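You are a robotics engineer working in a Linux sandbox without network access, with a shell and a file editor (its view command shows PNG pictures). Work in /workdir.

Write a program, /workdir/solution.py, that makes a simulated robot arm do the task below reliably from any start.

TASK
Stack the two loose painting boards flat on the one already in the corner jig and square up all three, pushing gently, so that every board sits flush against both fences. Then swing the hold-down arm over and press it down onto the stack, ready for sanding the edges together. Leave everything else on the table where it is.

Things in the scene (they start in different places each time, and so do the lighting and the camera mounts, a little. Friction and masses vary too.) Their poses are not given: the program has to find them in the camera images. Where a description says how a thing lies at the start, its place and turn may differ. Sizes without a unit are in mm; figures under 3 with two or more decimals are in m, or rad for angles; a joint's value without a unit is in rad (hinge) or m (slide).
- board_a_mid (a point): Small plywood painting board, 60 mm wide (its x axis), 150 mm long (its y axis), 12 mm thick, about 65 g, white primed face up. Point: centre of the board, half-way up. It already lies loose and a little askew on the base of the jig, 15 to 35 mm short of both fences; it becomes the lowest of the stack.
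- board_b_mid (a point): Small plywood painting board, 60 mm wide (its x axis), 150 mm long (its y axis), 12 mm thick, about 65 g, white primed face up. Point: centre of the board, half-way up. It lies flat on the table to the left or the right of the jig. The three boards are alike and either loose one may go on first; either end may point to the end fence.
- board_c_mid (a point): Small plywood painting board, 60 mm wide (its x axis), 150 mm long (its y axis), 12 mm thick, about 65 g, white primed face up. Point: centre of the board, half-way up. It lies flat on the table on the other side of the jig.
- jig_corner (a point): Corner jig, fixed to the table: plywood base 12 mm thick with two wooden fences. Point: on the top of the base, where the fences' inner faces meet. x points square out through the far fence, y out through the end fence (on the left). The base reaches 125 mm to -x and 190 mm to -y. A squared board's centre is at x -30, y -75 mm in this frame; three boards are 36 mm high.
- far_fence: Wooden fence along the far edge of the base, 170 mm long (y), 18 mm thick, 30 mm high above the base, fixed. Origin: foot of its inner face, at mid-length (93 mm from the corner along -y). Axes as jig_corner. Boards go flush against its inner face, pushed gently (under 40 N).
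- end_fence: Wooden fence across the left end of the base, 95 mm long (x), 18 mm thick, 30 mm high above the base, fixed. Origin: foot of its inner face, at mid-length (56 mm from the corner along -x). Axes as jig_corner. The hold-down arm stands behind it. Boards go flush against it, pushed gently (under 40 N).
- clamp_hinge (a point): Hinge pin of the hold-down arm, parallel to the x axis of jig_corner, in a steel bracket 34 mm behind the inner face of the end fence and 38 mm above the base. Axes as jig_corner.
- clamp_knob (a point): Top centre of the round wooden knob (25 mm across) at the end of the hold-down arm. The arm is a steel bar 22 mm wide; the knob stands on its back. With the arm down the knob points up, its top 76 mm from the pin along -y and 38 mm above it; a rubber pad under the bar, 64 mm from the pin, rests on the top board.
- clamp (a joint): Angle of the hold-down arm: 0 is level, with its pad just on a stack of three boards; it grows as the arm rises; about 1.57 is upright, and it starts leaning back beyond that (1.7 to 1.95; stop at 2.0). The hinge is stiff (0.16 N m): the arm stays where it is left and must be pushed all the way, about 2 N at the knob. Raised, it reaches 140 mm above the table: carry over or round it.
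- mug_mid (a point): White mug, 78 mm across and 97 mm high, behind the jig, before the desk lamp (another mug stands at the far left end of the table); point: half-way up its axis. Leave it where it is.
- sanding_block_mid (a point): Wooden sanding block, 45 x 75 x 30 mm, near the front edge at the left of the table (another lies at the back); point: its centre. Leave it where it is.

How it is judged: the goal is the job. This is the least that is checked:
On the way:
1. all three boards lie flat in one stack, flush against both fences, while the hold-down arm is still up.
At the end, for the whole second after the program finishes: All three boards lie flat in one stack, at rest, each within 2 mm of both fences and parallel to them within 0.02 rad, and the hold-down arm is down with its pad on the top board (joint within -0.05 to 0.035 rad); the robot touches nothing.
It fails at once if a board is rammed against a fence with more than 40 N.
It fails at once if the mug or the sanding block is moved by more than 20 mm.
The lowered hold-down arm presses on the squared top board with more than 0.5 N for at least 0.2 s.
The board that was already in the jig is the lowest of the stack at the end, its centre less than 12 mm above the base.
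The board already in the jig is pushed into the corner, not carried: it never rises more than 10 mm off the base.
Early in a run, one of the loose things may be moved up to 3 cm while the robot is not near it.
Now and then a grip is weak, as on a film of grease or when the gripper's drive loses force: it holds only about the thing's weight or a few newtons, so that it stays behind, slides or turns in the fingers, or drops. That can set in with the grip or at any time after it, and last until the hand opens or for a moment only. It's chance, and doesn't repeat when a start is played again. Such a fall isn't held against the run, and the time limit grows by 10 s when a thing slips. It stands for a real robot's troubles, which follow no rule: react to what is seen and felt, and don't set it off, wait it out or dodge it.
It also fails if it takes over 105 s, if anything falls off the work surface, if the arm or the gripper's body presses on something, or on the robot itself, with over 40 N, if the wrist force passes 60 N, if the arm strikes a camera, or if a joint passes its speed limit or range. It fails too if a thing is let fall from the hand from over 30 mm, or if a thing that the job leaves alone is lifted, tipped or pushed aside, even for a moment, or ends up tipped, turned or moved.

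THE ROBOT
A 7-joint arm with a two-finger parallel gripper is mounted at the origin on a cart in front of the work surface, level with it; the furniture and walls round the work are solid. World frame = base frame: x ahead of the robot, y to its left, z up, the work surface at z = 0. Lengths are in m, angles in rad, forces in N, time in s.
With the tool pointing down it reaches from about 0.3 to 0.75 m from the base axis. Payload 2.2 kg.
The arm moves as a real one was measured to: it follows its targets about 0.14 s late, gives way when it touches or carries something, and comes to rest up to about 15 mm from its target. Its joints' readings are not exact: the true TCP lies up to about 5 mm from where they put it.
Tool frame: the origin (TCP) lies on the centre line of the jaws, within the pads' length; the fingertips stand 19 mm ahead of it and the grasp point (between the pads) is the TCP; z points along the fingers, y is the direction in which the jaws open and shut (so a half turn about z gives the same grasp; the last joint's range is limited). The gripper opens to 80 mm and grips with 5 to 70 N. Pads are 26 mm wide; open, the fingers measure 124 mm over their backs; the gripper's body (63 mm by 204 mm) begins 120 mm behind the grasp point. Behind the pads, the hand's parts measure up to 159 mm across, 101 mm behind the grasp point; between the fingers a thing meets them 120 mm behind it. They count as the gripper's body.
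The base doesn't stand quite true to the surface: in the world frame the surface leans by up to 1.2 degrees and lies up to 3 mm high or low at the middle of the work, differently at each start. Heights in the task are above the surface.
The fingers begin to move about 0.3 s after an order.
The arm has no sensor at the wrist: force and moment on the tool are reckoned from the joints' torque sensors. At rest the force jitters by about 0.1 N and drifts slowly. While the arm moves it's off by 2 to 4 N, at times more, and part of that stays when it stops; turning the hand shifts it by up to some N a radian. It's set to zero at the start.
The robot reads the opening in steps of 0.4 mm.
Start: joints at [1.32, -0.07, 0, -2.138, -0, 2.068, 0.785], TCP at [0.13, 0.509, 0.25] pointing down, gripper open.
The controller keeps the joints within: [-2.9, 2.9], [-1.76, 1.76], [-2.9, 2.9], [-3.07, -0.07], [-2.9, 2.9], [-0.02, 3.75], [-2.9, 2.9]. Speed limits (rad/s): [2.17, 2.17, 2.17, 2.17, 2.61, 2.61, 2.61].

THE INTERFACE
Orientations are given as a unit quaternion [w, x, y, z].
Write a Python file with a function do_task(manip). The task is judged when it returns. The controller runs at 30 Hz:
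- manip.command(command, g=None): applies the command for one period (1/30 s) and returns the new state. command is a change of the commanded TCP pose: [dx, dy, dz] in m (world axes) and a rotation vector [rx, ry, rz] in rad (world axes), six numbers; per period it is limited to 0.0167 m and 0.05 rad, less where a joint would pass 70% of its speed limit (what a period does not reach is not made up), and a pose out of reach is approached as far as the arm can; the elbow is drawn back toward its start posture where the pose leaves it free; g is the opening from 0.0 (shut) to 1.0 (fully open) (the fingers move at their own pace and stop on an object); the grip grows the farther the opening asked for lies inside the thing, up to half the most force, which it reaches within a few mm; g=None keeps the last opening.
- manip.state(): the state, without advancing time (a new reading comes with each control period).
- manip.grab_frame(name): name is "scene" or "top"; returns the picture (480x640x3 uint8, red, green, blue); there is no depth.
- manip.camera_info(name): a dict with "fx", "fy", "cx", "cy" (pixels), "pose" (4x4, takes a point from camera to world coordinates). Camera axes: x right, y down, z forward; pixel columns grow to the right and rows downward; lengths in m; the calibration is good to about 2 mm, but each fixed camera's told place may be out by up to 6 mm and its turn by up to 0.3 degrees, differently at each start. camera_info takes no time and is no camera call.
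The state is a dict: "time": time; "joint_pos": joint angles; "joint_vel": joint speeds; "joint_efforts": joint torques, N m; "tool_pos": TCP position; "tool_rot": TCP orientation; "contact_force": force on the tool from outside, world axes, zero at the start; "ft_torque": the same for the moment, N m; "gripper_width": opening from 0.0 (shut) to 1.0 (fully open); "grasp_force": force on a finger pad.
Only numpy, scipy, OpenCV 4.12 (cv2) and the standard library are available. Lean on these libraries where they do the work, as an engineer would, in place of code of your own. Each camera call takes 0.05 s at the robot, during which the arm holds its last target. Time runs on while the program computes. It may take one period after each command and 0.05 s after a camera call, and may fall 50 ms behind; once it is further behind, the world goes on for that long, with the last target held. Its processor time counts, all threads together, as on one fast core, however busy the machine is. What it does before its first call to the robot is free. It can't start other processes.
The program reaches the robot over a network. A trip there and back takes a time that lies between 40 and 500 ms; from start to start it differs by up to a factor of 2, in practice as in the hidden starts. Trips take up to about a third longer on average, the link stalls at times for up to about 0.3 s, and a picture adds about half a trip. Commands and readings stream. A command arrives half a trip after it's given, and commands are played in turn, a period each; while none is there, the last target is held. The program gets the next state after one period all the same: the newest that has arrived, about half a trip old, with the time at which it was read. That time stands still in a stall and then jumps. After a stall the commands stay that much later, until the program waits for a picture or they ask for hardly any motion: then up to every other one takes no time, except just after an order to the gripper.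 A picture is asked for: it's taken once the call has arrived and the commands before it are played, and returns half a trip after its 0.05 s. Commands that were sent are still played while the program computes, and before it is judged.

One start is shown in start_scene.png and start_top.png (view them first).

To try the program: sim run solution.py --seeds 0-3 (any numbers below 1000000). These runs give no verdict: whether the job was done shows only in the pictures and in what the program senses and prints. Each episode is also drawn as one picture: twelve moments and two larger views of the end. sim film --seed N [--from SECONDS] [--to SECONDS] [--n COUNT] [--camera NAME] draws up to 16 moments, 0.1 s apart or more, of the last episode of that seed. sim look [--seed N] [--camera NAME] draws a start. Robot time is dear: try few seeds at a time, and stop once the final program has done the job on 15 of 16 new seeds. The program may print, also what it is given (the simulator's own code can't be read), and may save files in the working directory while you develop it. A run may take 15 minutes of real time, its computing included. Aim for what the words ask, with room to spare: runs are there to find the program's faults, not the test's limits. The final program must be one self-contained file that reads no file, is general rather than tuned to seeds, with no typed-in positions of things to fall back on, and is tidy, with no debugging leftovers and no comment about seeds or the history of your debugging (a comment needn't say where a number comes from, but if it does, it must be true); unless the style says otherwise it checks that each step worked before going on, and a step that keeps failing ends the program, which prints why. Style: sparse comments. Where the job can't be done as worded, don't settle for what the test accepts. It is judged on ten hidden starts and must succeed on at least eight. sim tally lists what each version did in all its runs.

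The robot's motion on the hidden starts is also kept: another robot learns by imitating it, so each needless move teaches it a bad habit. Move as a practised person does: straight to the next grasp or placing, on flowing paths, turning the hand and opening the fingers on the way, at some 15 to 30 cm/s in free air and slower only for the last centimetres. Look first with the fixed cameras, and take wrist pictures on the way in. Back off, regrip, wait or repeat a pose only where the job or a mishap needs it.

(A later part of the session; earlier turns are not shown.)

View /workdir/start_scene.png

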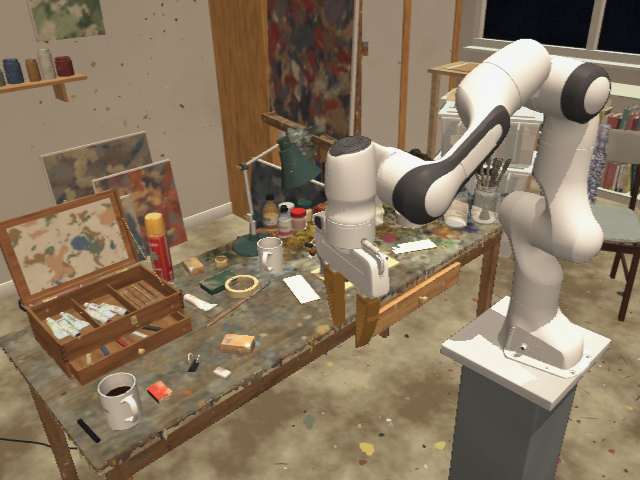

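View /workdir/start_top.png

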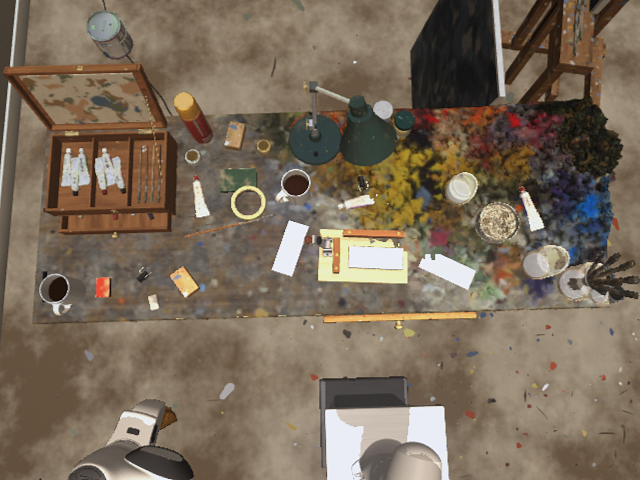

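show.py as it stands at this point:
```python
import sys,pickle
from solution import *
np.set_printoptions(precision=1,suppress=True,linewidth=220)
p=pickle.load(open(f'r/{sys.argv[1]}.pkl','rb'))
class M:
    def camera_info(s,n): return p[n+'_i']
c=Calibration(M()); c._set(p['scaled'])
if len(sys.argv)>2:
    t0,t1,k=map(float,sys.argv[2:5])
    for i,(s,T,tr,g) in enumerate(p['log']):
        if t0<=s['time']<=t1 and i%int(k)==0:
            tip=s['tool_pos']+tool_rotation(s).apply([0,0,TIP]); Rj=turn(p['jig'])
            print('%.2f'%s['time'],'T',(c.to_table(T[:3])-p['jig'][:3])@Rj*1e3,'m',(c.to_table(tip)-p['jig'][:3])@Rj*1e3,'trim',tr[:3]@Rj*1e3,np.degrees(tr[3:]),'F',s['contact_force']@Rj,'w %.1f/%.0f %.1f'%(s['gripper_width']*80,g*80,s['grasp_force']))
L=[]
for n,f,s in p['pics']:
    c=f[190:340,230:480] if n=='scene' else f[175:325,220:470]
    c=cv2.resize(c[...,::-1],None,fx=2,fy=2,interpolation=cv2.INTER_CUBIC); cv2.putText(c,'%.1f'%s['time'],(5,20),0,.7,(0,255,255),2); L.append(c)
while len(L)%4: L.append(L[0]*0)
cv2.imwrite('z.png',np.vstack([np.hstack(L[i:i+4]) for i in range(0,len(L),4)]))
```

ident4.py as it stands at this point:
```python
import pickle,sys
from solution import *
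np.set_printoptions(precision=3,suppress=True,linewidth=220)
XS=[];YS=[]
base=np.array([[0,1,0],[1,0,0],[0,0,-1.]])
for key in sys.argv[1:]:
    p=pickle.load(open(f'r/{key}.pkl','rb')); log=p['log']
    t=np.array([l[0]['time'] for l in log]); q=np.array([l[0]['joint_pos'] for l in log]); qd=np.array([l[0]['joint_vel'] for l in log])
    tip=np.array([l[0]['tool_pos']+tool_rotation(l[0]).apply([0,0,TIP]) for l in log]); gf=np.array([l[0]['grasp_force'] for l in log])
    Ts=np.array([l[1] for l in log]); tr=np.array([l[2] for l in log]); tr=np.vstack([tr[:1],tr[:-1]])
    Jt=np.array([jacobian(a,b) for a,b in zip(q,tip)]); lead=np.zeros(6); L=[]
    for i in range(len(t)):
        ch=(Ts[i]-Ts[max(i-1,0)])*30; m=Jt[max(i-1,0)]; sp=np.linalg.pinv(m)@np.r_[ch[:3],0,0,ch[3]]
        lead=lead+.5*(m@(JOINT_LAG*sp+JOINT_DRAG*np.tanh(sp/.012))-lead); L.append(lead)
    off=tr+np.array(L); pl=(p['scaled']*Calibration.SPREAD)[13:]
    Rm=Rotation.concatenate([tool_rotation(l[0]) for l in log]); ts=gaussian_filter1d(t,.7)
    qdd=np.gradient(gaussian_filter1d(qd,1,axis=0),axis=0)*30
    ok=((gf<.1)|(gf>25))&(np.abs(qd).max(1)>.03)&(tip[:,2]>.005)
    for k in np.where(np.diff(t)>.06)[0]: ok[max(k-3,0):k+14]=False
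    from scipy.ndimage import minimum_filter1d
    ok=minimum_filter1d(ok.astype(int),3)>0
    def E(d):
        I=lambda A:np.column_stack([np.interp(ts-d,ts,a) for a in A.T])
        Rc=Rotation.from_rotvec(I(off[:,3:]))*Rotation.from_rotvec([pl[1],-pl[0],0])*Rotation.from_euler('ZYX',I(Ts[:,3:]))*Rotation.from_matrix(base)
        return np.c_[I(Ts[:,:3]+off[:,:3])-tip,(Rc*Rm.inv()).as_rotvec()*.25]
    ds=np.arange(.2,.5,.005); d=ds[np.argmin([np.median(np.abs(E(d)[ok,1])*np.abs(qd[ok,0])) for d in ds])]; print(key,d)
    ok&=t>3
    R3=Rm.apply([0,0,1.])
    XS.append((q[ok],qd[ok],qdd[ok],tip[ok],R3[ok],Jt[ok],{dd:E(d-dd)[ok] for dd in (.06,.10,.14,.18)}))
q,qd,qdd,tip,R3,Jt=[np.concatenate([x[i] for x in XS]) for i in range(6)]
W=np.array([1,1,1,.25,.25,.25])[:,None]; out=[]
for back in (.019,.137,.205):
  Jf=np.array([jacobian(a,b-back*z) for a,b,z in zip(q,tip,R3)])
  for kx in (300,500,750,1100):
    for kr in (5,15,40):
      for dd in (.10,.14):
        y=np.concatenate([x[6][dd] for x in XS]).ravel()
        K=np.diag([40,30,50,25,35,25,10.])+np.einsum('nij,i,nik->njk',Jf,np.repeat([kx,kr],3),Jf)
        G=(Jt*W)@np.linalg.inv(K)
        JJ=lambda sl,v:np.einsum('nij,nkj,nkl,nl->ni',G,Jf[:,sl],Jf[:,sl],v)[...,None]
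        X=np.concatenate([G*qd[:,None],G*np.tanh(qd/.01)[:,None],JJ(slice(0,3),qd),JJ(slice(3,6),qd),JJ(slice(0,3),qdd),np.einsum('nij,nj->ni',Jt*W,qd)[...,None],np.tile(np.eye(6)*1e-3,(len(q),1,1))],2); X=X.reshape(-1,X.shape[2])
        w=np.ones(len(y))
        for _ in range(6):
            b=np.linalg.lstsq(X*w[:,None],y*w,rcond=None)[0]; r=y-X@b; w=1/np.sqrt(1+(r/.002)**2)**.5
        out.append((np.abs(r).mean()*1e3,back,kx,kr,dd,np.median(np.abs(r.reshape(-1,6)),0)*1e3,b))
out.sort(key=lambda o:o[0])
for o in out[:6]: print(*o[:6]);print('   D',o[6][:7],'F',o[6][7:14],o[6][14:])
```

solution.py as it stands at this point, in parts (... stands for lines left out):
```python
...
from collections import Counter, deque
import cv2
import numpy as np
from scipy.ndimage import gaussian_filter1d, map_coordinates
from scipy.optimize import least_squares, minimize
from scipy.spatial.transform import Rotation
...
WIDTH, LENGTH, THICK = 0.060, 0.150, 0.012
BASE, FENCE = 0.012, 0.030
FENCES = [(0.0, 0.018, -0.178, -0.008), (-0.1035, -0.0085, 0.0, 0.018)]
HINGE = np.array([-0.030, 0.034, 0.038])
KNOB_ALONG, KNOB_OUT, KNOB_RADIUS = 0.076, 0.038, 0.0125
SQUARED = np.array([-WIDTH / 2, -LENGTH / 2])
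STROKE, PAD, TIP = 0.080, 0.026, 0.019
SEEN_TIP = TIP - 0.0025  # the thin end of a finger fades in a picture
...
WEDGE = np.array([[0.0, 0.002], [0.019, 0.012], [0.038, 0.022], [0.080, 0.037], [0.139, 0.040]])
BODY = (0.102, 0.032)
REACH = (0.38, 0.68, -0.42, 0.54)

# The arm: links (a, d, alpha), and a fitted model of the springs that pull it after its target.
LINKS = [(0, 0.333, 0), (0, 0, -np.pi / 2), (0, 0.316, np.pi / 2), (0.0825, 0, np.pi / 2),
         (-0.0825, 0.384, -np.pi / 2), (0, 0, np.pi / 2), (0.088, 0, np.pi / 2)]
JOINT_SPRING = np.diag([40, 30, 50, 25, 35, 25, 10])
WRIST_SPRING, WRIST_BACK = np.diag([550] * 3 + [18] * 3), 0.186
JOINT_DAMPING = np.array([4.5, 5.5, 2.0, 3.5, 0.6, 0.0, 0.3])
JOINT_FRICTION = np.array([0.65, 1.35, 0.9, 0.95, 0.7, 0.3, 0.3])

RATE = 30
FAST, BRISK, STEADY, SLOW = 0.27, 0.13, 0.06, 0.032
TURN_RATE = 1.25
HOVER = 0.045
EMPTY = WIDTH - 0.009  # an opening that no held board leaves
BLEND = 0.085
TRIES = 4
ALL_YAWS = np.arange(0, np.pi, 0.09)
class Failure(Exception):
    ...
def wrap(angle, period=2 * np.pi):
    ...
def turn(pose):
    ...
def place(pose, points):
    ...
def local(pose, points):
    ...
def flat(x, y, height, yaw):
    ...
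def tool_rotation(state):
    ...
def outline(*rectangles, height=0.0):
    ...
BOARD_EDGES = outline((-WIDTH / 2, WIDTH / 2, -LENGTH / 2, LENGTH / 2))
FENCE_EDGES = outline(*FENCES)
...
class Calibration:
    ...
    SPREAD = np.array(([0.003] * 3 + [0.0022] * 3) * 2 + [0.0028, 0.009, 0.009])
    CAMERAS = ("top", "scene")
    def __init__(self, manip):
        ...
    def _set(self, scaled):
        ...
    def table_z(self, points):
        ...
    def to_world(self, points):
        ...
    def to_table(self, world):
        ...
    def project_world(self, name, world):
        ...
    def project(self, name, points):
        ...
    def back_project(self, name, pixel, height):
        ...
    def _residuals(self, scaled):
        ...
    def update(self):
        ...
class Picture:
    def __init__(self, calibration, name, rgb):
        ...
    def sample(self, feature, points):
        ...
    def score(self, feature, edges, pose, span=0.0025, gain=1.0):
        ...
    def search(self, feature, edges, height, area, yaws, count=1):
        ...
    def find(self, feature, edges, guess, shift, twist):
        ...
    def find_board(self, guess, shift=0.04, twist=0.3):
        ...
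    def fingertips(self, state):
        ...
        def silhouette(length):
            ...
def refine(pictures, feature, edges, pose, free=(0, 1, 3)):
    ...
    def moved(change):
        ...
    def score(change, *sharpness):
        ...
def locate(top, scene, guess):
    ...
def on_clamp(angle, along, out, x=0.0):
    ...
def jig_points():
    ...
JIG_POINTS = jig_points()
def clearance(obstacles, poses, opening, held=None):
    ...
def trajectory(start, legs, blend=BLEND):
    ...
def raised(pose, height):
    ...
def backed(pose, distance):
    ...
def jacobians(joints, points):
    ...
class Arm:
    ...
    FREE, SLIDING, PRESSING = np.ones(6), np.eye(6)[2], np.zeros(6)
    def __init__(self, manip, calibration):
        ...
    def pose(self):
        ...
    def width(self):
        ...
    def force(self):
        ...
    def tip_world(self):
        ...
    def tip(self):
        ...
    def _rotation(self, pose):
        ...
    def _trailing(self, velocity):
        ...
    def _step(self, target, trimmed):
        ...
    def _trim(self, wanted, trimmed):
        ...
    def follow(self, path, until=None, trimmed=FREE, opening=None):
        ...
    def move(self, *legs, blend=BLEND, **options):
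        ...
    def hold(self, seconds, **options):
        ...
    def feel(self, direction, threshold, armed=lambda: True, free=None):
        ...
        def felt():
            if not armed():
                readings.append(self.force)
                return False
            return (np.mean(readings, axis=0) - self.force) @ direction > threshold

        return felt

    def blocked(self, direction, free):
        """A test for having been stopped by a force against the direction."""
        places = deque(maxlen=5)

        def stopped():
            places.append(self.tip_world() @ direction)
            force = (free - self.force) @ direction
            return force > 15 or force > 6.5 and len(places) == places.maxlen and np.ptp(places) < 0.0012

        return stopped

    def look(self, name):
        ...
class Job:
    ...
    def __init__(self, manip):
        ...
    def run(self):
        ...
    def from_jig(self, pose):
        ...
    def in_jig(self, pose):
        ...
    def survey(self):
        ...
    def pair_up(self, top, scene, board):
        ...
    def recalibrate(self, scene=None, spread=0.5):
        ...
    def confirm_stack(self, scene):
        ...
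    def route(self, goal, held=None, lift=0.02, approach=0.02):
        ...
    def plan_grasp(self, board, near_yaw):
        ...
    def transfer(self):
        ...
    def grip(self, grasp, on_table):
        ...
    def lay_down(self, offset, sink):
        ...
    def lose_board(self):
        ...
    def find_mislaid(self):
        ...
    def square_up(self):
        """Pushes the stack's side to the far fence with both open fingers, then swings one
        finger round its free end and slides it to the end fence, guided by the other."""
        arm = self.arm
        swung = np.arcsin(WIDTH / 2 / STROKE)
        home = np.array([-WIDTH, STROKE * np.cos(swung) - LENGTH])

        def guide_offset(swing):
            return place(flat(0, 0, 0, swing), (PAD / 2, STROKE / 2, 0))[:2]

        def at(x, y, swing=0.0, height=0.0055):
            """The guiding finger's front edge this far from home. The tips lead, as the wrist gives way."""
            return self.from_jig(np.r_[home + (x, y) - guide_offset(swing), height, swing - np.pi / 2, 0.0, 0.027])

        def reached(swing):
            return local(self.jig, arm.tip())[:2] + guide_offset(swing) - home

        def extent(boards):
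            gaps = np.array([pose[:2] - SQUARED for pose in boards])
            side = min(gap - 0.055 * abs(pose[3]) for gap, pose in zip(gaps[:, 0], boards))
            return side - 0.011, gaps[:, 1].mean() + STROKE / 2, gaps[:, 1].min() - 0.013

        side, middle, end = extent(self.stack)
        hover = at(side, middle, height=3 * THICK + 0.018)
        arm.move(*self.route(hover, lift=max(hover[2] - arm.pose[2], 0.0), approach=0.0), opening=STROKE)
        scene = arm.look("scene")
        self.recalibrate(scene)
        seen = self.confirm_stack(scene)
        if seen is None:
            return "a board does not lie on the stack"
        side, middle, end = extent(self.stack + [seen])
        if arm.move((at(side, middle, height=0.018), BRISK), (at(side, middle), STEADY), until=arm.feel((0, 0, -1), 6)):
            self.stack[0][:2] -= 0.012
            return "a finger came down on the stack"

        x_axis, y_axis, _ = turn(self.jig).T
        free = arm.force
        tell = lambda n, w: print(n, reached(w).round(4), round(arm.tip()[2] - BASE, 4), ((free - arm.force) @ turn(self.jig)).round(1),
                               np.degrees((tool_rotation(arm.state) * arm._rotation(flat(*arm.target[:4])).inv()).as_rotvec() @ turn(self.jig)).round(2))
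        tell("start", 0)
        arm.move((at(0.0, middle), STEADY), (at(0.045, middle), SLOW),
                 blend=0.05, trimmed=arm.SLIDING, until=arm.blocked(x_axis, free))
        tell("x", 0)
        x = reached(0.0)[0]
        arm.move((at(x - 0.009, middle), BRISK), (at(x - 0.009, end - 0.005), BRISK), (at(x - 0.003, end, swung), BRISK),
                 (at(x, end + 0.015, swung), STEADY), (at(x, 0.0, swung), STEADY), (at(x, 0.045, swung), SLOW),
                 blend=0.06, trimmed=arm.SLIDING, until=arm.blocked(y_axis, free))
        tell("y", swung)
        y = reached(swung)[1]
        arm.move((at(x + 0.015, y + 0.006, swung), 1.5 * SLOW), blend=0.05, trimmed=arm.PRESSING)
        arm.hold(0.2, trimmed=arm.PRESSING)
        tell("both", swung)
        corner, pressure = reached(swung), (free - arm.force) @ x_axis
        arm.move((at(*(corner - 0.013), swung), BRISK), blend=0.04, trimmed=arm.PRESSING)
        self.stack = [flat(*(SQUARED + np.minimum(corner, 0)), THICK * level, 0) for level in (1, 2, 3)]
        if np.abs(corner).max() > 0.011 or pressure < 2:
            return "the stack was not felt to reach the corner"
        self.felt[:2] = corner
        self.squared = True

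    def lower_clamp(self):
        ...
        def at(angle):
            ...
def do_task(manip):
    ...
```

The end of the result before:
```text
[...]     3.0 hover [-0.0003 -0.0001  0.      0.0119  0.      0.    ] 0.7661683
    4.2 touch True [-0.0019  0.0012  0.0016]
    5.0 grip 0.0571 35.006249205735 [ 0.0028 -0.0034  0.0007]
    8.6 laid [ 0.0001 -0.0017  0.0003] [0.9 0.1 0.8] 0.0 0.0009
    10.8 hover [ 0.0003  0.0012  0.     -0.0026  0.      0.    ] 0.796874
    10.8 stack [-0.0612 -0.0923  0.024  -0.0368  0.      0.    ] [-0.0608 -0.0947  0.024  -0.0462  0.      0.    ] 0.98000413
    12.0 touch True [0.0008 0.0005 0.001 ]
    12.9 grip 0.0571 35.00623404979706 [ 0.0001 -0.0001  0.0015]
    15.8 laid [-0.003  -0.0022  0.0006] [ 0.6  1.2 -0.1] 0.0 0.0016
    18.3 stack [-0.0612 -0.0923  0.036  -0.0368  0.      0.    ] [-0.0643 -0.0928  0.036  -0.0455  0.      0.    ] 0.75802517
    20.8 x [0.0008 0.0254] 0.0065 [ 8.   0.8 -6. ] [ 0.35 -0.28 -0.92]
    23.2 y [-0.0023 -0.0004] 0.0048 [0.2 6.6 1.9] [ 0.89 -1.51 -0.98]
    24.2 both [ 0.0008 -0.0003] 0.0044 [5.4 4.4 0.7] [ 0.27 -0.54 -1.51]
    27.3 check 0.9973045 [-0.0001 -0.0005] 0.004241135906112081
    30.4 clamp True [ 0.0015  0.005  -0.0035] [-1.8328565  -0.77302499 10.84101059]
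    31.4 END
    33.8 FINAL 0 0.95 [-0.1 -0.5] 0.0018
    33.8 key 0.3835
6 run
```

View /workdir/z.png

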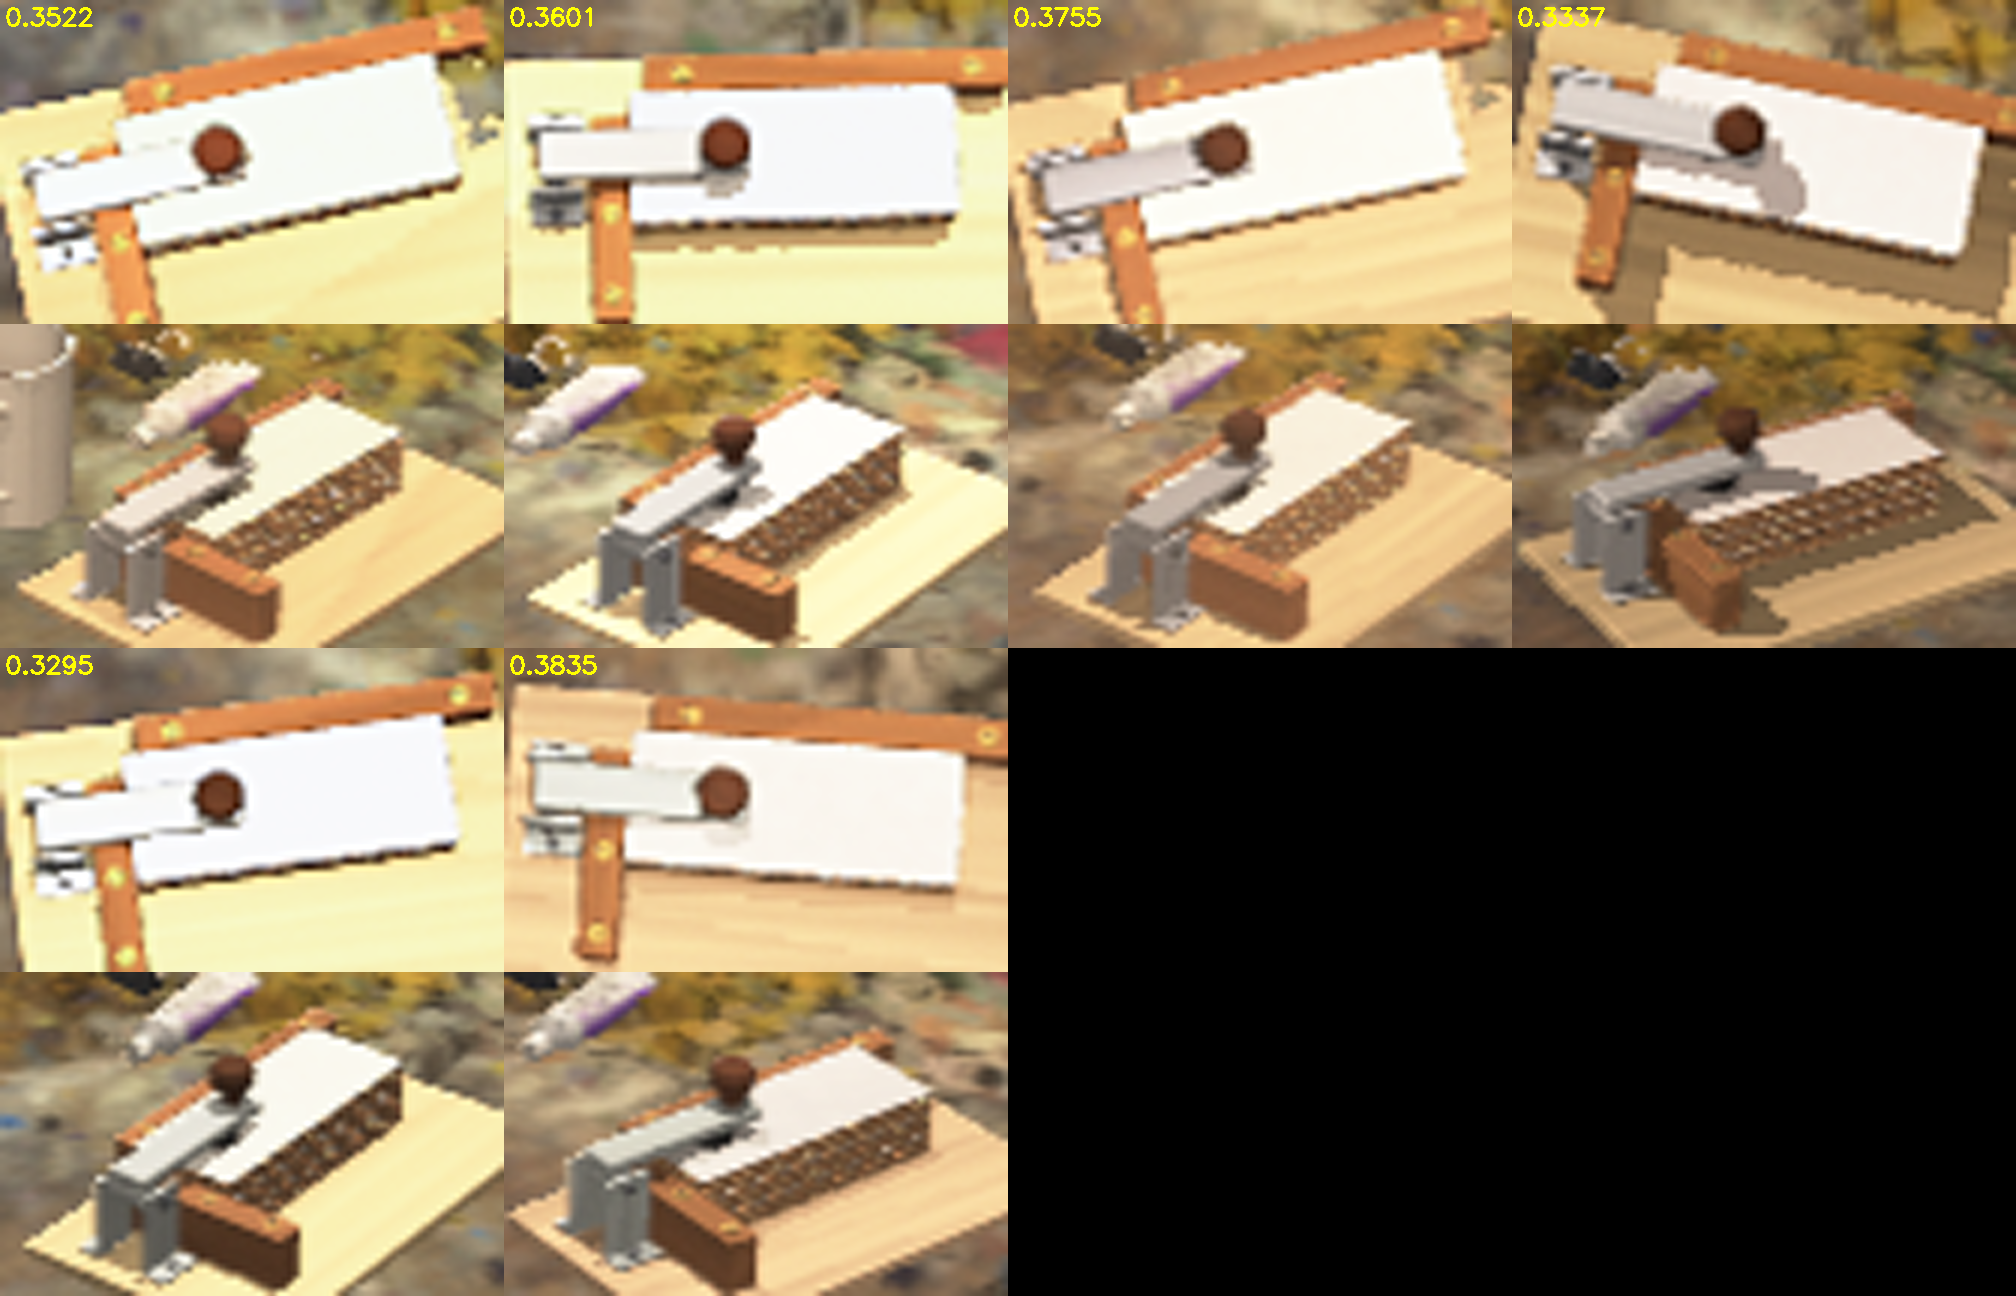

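```bash
cd /workdir; python3 show.py 0.3295 21.2 23.2 2;  python3 show.py 0.3601 19.7 21.2 2; python3 show.py 0.3522
```

View /workdir/z.png

```text
21.23 T [ -72.9 -101.1    5.5] m [-72.9 -98.4   7.6] trim [-11.1   0.4   6.7] [-0.1 -0.9 -0.3] F [-10.5  -0.2   4.5] w 80.1/80 4.6
21.30 T [ -78.9 -103.8    5.5] m [-73.  -98.4   7.5] trim [-10.2  -0.3   6.1] [ 0.2 -0.8 -0. ] F [-9.4  0.4  6.5] w 80.1/80 4.2
21.36 T [ -81.3 -110.     5.5] m [-73.  -98.4   7.4] trim [-8.  -0.1  4.7] [ 0.5 -0.7 -0. ] F [-5.8  1.5  4.1] w 80.1/80 2.6
21.43 T [ -81.7 -118.3    5.5] m [-73.1 -98.5   6.7] trim [-6.2  0.   3.4] [ 0.7 -0.5 -0. ] F [-2.1  1.5  1.1] w 80.1/80 0.7
21.49 T [ -81.7 -127.     5.5] m [-74.3 -98.7   5.6] trim [-5.1 -0.   2.4] [ 0.7 -0.4 -0. ] F [-0.1  0.5  0.6] w 80.1/80 0.0
21.55 T [ -81.7 -135.6    5.5] m [-77.  -99.3   4.2] trim [-4.7 -0.1  2. ] [ 0.7 -0.3 -0. ] F [-0.2  1.7  0. ] w 80.1/80 0.0
21.62 T [ -81.6 -144.3    5.5] m [ -81.1 -102.1    2.4] trim [-4.2 -0.2  1.9] [ 0.7 -0.3 -0. ] F [-1.7  2.5  0.5] w 80.1/80 0.0
21.69 T [ -81.1 -151.9    5.5] m [ -83.2 -107.2    1.6] trim [-0.5  0.1 -0.5] [0.6 0.  0. ] F [-1.3  3.4  2.9] w 80.1/80 1.2
21.77 T [ -79.  -156.5    5.5] m [ -83.1 -115.2    1.9] trim [ 2.6  0.9 -2.8] [0.4 0.3 0.4] F [-1.2  3.8  0.2] w 80.1/80 0.3
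21.82 T [ -75.1 -157.5    5.5] m [ -83.1 -123.1    1.9] trim [ 4.6  0.4 -4.1] [0.2 0.4 0.8] F [-0.7  3.1  0.8] w 80.1/80 0.4
21.89 T [ -70.5 -157.     5.5] m [ -83.3 -133.1    1.8] trim [ 5.7  0.2 -4.6] [0.1 0.5 0.9] F [0.  2.7 0.2] w 80.1/80 0.5
21.96 T [ -65.8 -156.3    5.5] m [ -83.3 -142.8    2. ] trim [ 6.   0.  -4.5] [0.1 0.5 1. ] F [-1.1  2.4  1. ] w 80.1/80 0.2
22.02 T [ -61.9 -154.9    5.5] m [ -82.5 -150.7    2.6] trim [ 5.7  0.1 -4.1] [0.  0.5 0.9] F [-0.7  0.7  0.1] w 80.1/80 0.0
22.09 T [ -59.5 -152.3    5.5] m [ -80.5 -156.3    3.3] trim [ 4.7  0.7 -3.3] [-0.1  0.4  0.8] F [-1.9  1.4 -0.2] w 80.1/80 0.0
22.14 T [ -58.4 -148.7    5.5] m [ -77.9 -158.2    3.8] trim [ 3.9  2.1 -2.4] [-0.3  0.3  0.2] F [-2.   0.9  0.7] w 80.1/80 0.0
22.23 T [ -57.6 -144.8    5.5] m [ -72.1 -158.     4.3] trim [ 3.3  2.8 -1.5] [-0.4  0.2 -0.4] F [-2.4  0.8  0.1] w 80.1/80 0.0
22.29 T [ -57.  -140.8    5.5] m [ -67.1 -155.8    4.3] trim [ 2.5  3.1 -0.6] [-0.4  0.1 -0.6] F [-1.5  0.2 -0.9] w 80.1/80 0.0
22.34 T [ -56.8 -136.9    5.5] m [ -63.8 -153.6    4.2] trim [-0.1  3.3  1.2] [-0.4 -0.1 -0.6] F [-1.8  0.8  0.6] w 80.1/80 0.0
22.43 T [ -56.7 -132.9    5.5] m [ -59.6 -148.8    3.7] trim [-2.3  3.5  2.7] [-0.4 -0.3 -0.6] F [-0.5  0.5 -0.2] w 80.1/80 0.0
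22.49 T [ -56.7 -128.9    5.5] m [ -59.1 -146.1    3.4] trim [-3.2  3.5  3.4] [-0.4 -0.4 -0.7] F [-2.7 -3.4  1. ] w 80.1/80 1.3
22.57 T [ -56.7 -124.9    5.5] m [ -59.3 -144.7    3.3] trim [-3.4  3.5  3.7] [-0.4 -0.4 -0.7] F [-3.2 -5.3  1.2] w 80.1/80 2.0
22.63 T [ -56.7 -121.1    5.5] m [ -59.4 -144.3    3.3] trim [-3.3  3.5  3.9] [-0.4 -0.4 -0.7] F [-4.  -5.5  0.9] w 80.1/80 2.1
22.69 T [ -56.7 -117.8    5.5] m [ -59.4 -143.7    3.3] trim [-3.1  3.4  3.9] [-0.4 -0.4 -0.7] F [-4.1 -5.8  1. ] w 80.1/80 2.2
22.76 T [ -56.7 -117.8    5.5] m [ -59.4 -142.     3.3] trim [-1.4  2.4  3.1] [-0.1 -0.2 -0.4] F [-4.6 -5.4  1.9] w 80.1/80 2.3
22.82 T [ -56.2 -118.5    5.5] m [ -59.4 -139.1    3.2] trim [1.3 1.5 1.2] [ 0.1  0.1 -0.1] F [-4.3 -5.1  1.8] w 80.1/80 2.4
22.88 T [ -54.7 -120.4    5.5] m [ -59.4 -135.9    3.2] trim [ 3.   0.9 -0.2] [ 0.2  0.3 -0. ] F [-4.4 -4.7  2.3] w 80.1/80 2.3
22.96 T [ -52.9 -122.9    5.5] m [ -59.5 -131.4    3.2] trim [ 3.8  0.6 -0.8] [ 0.3  0.4 -0. ] F [-4.7 -4.7  2.2] w 80.1/80 2.4
23.02 T [ -50.9 -125.5    5.5] m [ -59.7 -128.7    3.1] trim [ 4.1  0.5 -1. ] [ 0.3  0.4 -0. ] F [-4.6 -4.1  3.1] w 80.1/80 2.5
23.10 T [ -49.  -128.     5.5] m [ -59.8 -128.2    3.2] trim [ 4.2  0.5 -1.1] [ 0.4  0.4 -0. ] F [-4.2 -4.3  2.2] w 80.1/80 2.0
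23.14 T [ -47.1 -130.6    5.5] m [ -59.7 -128.2    3.3] trim [ 4.3  0.5 -1.1] [ 0.4  0.4 -0. ] F [-4.  -3.5  1.1] w 80.1/80 1.7
19.75 T [ -79.3 -129.8    5.5] m [-75.5 -93.4   4.4] trim [0.  0.8 1. ] [ 0.9 -0.1 -0.2] F [-1.6 -0.7 -0.7] w 80.1/80 0.0
19.82 T [ -79.2 -138.4    5.5] m [-78.8 -96.2   3.5] trim [0.8 0.7 0.6] [ 0.9 -0.  -0.2] F [-1.9 -0.4 -0.6] w 80.1/80 0.0
19.88 T [ -78.7 -146.     5.6] m [ -80.2 -101.9    3. ] trim [ 2.6  0.6 -1.1] [ 0.9  0.2 -0.1] F [-2.5 -0.1 -2.5] w 80.1/80 0.0
19.96 T [ -76.6 -150.4    5.6] m [ -80.4 -111.3    3. ] trim [ 4.2  2.3 -2.4] [0.9 0.3 0.1] F [-2.4  1.2 -1.2] w 80.1/80 0.0
20.02 T [ -72.6 -151.4    5.5] m [ -80.9 -121.2    3. ] trim [ 5.5  1.6 -3.3] [0.6 0.4 0.6] F [-2.1  0.1 -1.4] w 80.1/80 0.0
20.07 T [ -68.  -150.9    5.5] m [ -81.2 -128.8    3.1] trim [ 6.3  1.1 -3.7] [0.5 0.5 0.8] F [-1.9 -0.9 -0.9] w 80.1/80 0.0
20.15 T [ -63.3 -150.2    5.5] m [ -80.8 -139.3    3.8] trim [ 6.5  0.9 -3.7] [0.5 0.5 0.9] F [-2.5 -1.1 -1.8] w 80.1/80 0.0
20.23 T [ -59.4 -148.8    5.5] m [ -79.2 -147.1    4.6] trim [ 6.1  1.  -3.3] [0.4 0.4 0.8] F [-3.4 -1.1 -1.2] w 80.1/80 0.0
20.29 T [ -57.1 -146.1    5.5] m [ -76.1 -151.1    5.2] trim [ 5.2  2.  -2.6] [0.3 0.4 0.6] F [-2.2 -2.  -0.2] w 80.1/80 0.0
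20.35 T [ -56.  -142.5    5.5] m [ -72.4 -152.1    5.4] trim [ 4.4  3.4 -1.7] [0.2 0.3 0. ] F [-2.8 -2.1 -1.3] w 80.1/80 0.0
20.43 T [ -55.2 -138.6    5.5] m [ -66.8 -150.9    5.5] trim [ 3.4  4.2 -0.6] [ 0.   0.1 -0.5] F [-2.7 -1.4 -0.7] w 80.1/80 0.0
20.48 T [ -54.6 -134.6    5.5] m [ -62.7 -148.8    5.3] trim [1.7 4.6 0.7] [ 0.  -0.1 -0.7] F [-2.9 -2.8 -0. ] w 80.1/80 0.0
20.55 T [ -54.4 -130.7    5.5] m [ -58.7 -145.4    4.8] trim [-1.1  5.   2.6] [-0.  -0.3 -0.7] F [-1.3 -2.5 -0.6] w 80.1/80 0.0
20.62 T [ -54.3 -126.7    5.5] m [ -57.2 -142.1    4.2] trim [-2.7  5.2  3.9] [-0.  -0.5 -0.8] F [-3.7 -5.7  1.5] w 80.1/80 2.5
20.69 T [ -54.3 -122.8    5.5] m [ -57.4 -141.9    4.1] trim [-3.3  5.2  4.5] [-0.  -0.5 -0.8] F [-3.9 -6.3  2.1] w 80.1/80 2.5
20.76 T [ -54.3 -119.4    5.5] m [ -57.4 -141.8    4.1] trim [-3.4  5.2  4.6] [-0.  -0.5 -0.8] F [-4.2 -7.8  2.4] w 80.1/80 2.9
20.82 T [ -54.3 -118.     5.5] m [ -57.5 -141.5    4.1] trim [-2.1  4.4  3.8] [ 0.2 -0.4 -0.7] F [-4.8 -8.8  2.9] w 80.1/80 3.3
20.86 T [ -54.1 -118.2    5.5] m [ -57.5 -141.2    4. ] trim [0.6 3.2 1.9] [ 0.4 -0.1 -0.4] F [-4.6 -8.8  3.4] w 80.1/80 3.3
20.86 T [ -53.1 -119.5    5.5] m [ -57.5 -141.2    4. ] trim [ 2.9  2.  -0.1] [ 0.6  0.1 -0.2] F [-4.6 -8.8  3.4] w 80.1/80 3.3
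21.02 T [ -51.2 -121.7    5.5] m [ -57.6 -135.5    4.1] trim [ 4.2  1.4 -1.1] [ 0.7  0.3 -0.1] F [-5.4 -8.5  2.1] w 80.1/80 3.4
21.08 T [ -49.2 -124.1    5.5] m [ -57.7 -133.1    4.1] trim [ 4.7  1.2 -1.6] [ 0.7  0.3 -0.1] F [-5.6 -8.5  2.2] w 80.1/80 3.6
21.16 T [ -47.1 -126.6    5.5] m [ -57.8 -132.4    4. ] trim [ 4.9  1.1 -1.7] [ 0.7  0.4 -0.1] F [-5.6 -8.5  2. ] w 80.1/80 3.3
```

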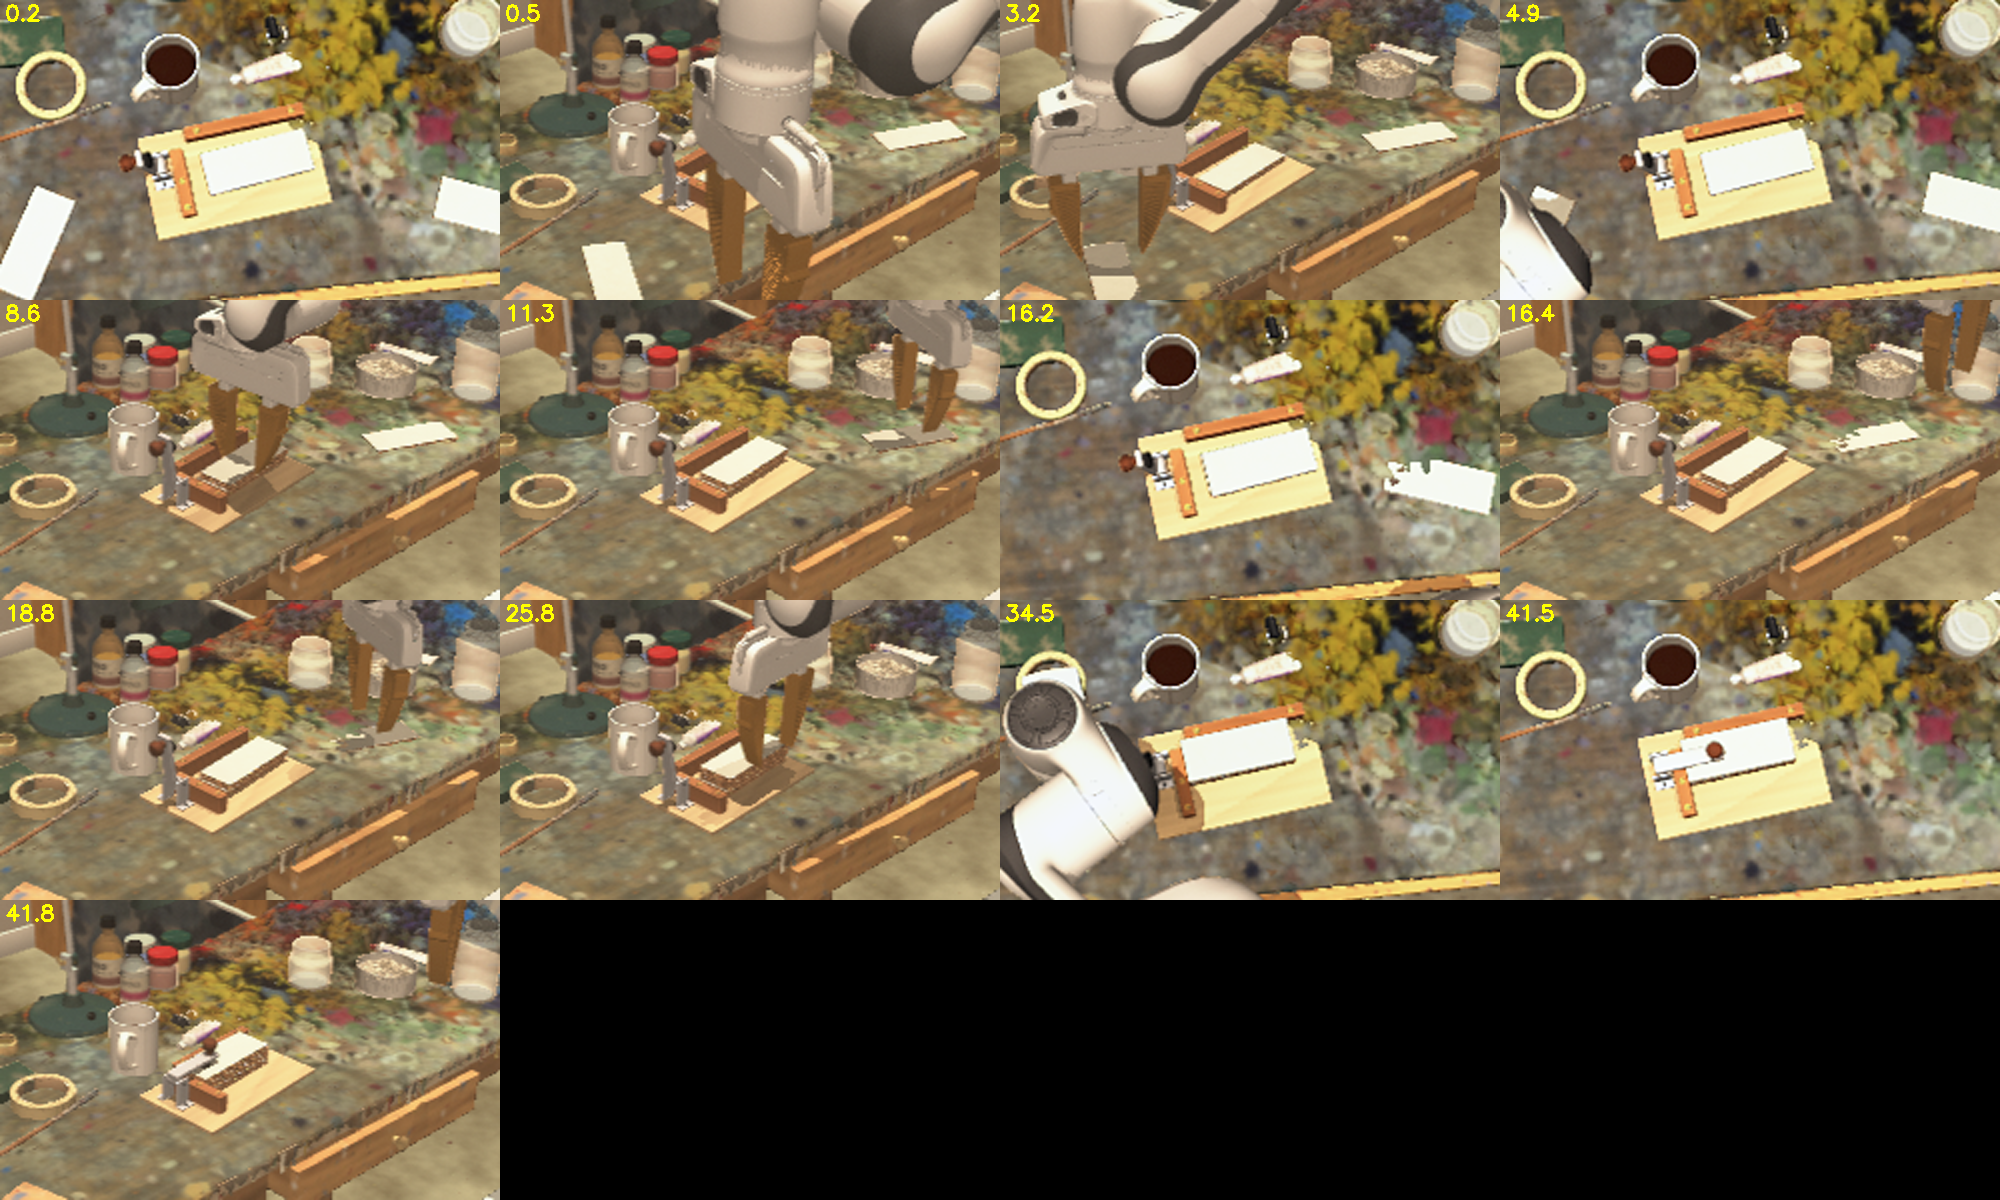

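```bash
cd /workdir; python3 - <<'E'
s=open('ident4.py').read()
s=s.replace("from solution import *","from solution import *\njacobian=lambda a,b: jacobians(a,[b])[0]")
a=s.index("    for i in range(len(t)):"); b=s.index("pl=(p")
s=s[:a]+"    off=np.array([l[2] for l in log]); "+s[b:]
s=s.replace("ok&=t>3","ok&=(t>5)&(np.abs(qd).max(1)<.45)").replace("tip[:,2]>.005","tip[:,2]>.008")
s=s.replace("(.019,.137,.205)","(.205,)").replace("(300,500,750,1100)","(550,800)").replace("(5,15,40)","(18,)").replace("(.10,.14):","(.06,.10,.14):")
open('ident5.py','w').write(s)
E
python3 ident5.py 0.3522 0.3601 0.3755 0.3337 0.3295 0.3835
```

```text
0.3522 0.2950000000000001
0.3601 0.2750000000000001
0.3755 0.3250000000000001
0.3337 0.36500000000000016
0.3295 0.35500000000000015
0.3835 0.46500000000000025
1.9134750551676887 0.205 550 18 0.06 [1.515 1.577 1.586 1.086 0.44  1.32 ]
   D [ 7.836  5.324  0.486  4.928  2.434 -0.167  0.076] F [0.832 1.442 1.177 0.927 0.578 0.33  0.378] [-1.306  0.878  3.881  0.037 -0.923  0.41   3.714  0.608 -0.708 -0.682]
1.9513436712050112 0.205 800 18 0.06 [1.641 1.594 1.594 1.089 0.582 1.308]
   D [ 6.472  5.811 -2.324  5.374  2.289 -0.301  0.013] F [1.228 1.819 1.412 1.202 0.569 0.308 0.372] [-0.671  0.715  5.397  0.045 -1.001  0.376  3.701  0.578 -0.652 -0.681]
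1.9788468254747014 0.205 550 18 0.1 [1.56  1.587 1.714 1.062 0.513 1.212]
   D [ 8.894  4.009  2.124  4.379  1.698 -0.103  0.083] F [0.764 1.732 1.025 0.959 0.628 0.349 0.387] [-1.393  0.936  6.124  0.072 -1.123  0.466  3.675  0.586 -0.532 -0.729]
2.0036271238413956 0.205 800 18 0.1 [1.699 1.592 1.682 1.033 0.587 1.22 ]
   D [ 7.697  4.145 -0.451  4.379  1.537 -0.245  0.027] F [1.138 2.19  1.233 1.271 0.62  0.328 0.38 ] [-0.726  0.768  8.519  0.08  -1.198  0.436  3.66   0.55  -0.465 -0.728]
2.232826786458957 0.205 550 18 0.14 [1.985 1.691 1.962 1.081 0.688 1.444]
   D [ 8.871  2.413  4.724  3.082  1.171 -0.039  0.253] F [0.82  2.061 0.801 1.058 0.658 0.374 0.385] [-1.456  0.996  8.662  0.104 -1.296  0.546  3.621  0.569 -0.34  -0.781]
2.2400616425955144 0.205 800 18 0.14 [2.009 1.682 1.975 1.024 0.738 1.453]
   D [ 7.681  2.037  2.479  2.333  1.124 -0.193  0.206] F [1.197 2.62  0.966 1.419 0.645 0.355 0.378] [-0.752  0.817 12.015  0.112 -1.359  0.516  3.599  0.527 -0.278 -0.786]
```

```bash
cd /workdir; python3 - <<'E'
s=open('solution.py').read()
def rep(a,b):
    global s
    assert s.count(a)==1,a
    s=s.replace(a,b)
rep("[0.65, 1.35, 0.9, 0.95, 0.7, 0.3, 0.3]","[0.75, 1.6, 1.0, 0.95, 0.62, 0.33, 0.35]")
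rep('''    def blocked(self, direction, free):
        """A test for having been stopped by a force against the direction."""''','''    def blocked(self, direction, free, near):
        """A test for having been stopped against the direction: lightly when near(), else firmly."""''')
rep("return force > 15 or force > 6.5 and len(places) == places.maxlen and np.ptp(places) < 0.0012","still = len(places) == places.maxlen and np.ptp(places) < 0.0012\n            return force > 15 or force > 6.5 and still and near()")
rep("trimmed=arm.SLIDING, until=arm.blocked(x_axis, free))","trimmed=arm.PRESSING, until=arm.blocked(x_axis, free, lambda: reached(0.0)[0] > -0.007))")
rep("until=arm.blocked(y_axis, free))","until=arm.blocked(y_axis, free, lambda: reached(swung)[1] > -0.008))")
rep('''(at(x - 0.003, end, swung), BRISK),
                 (at(x, end + 0.015, swung), STEADY), (at(x, 0.0, swung), STEADY), (at(x, 0.045, swung), SLOW),''','''(at(x - 0.004, end, swung), BRISK),
                 (at(x - 0.002, end + 0.015, swung), STEADY), (at(x - 0.001, 0.0, swung), STEADY), (at(x - 0.001, 0.045, swung), SLOW),''')
rep("height=0.0055","height=0.005")
open('solution.py','w').write(s)
E
mkdir -p lk; for s in $(seq 14 43); do f=$(sim look --seed $s --camera top | awk '/picture/{print $2}'); cp $f lk/$s.png; done
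python3 -c "
import cv2,numpy as np
L=[]
for s in range(14,44):
    im=cv2.imread(f'lk/{s}.png'); im=cv2.resize(im,(640,480)); c=cv2.resize(im[190:320,210:520],None,fx=1.25,fy=1.25); cv2.putText(c,str(s),(3,18),0,.6,(0,255,255),2); L.append(c)
cv2.imwrite('z.png',np.vstack([np.hstack(L[i:i+5]) for i in range(0,30,5)]))"
```

View /workdir/z.png

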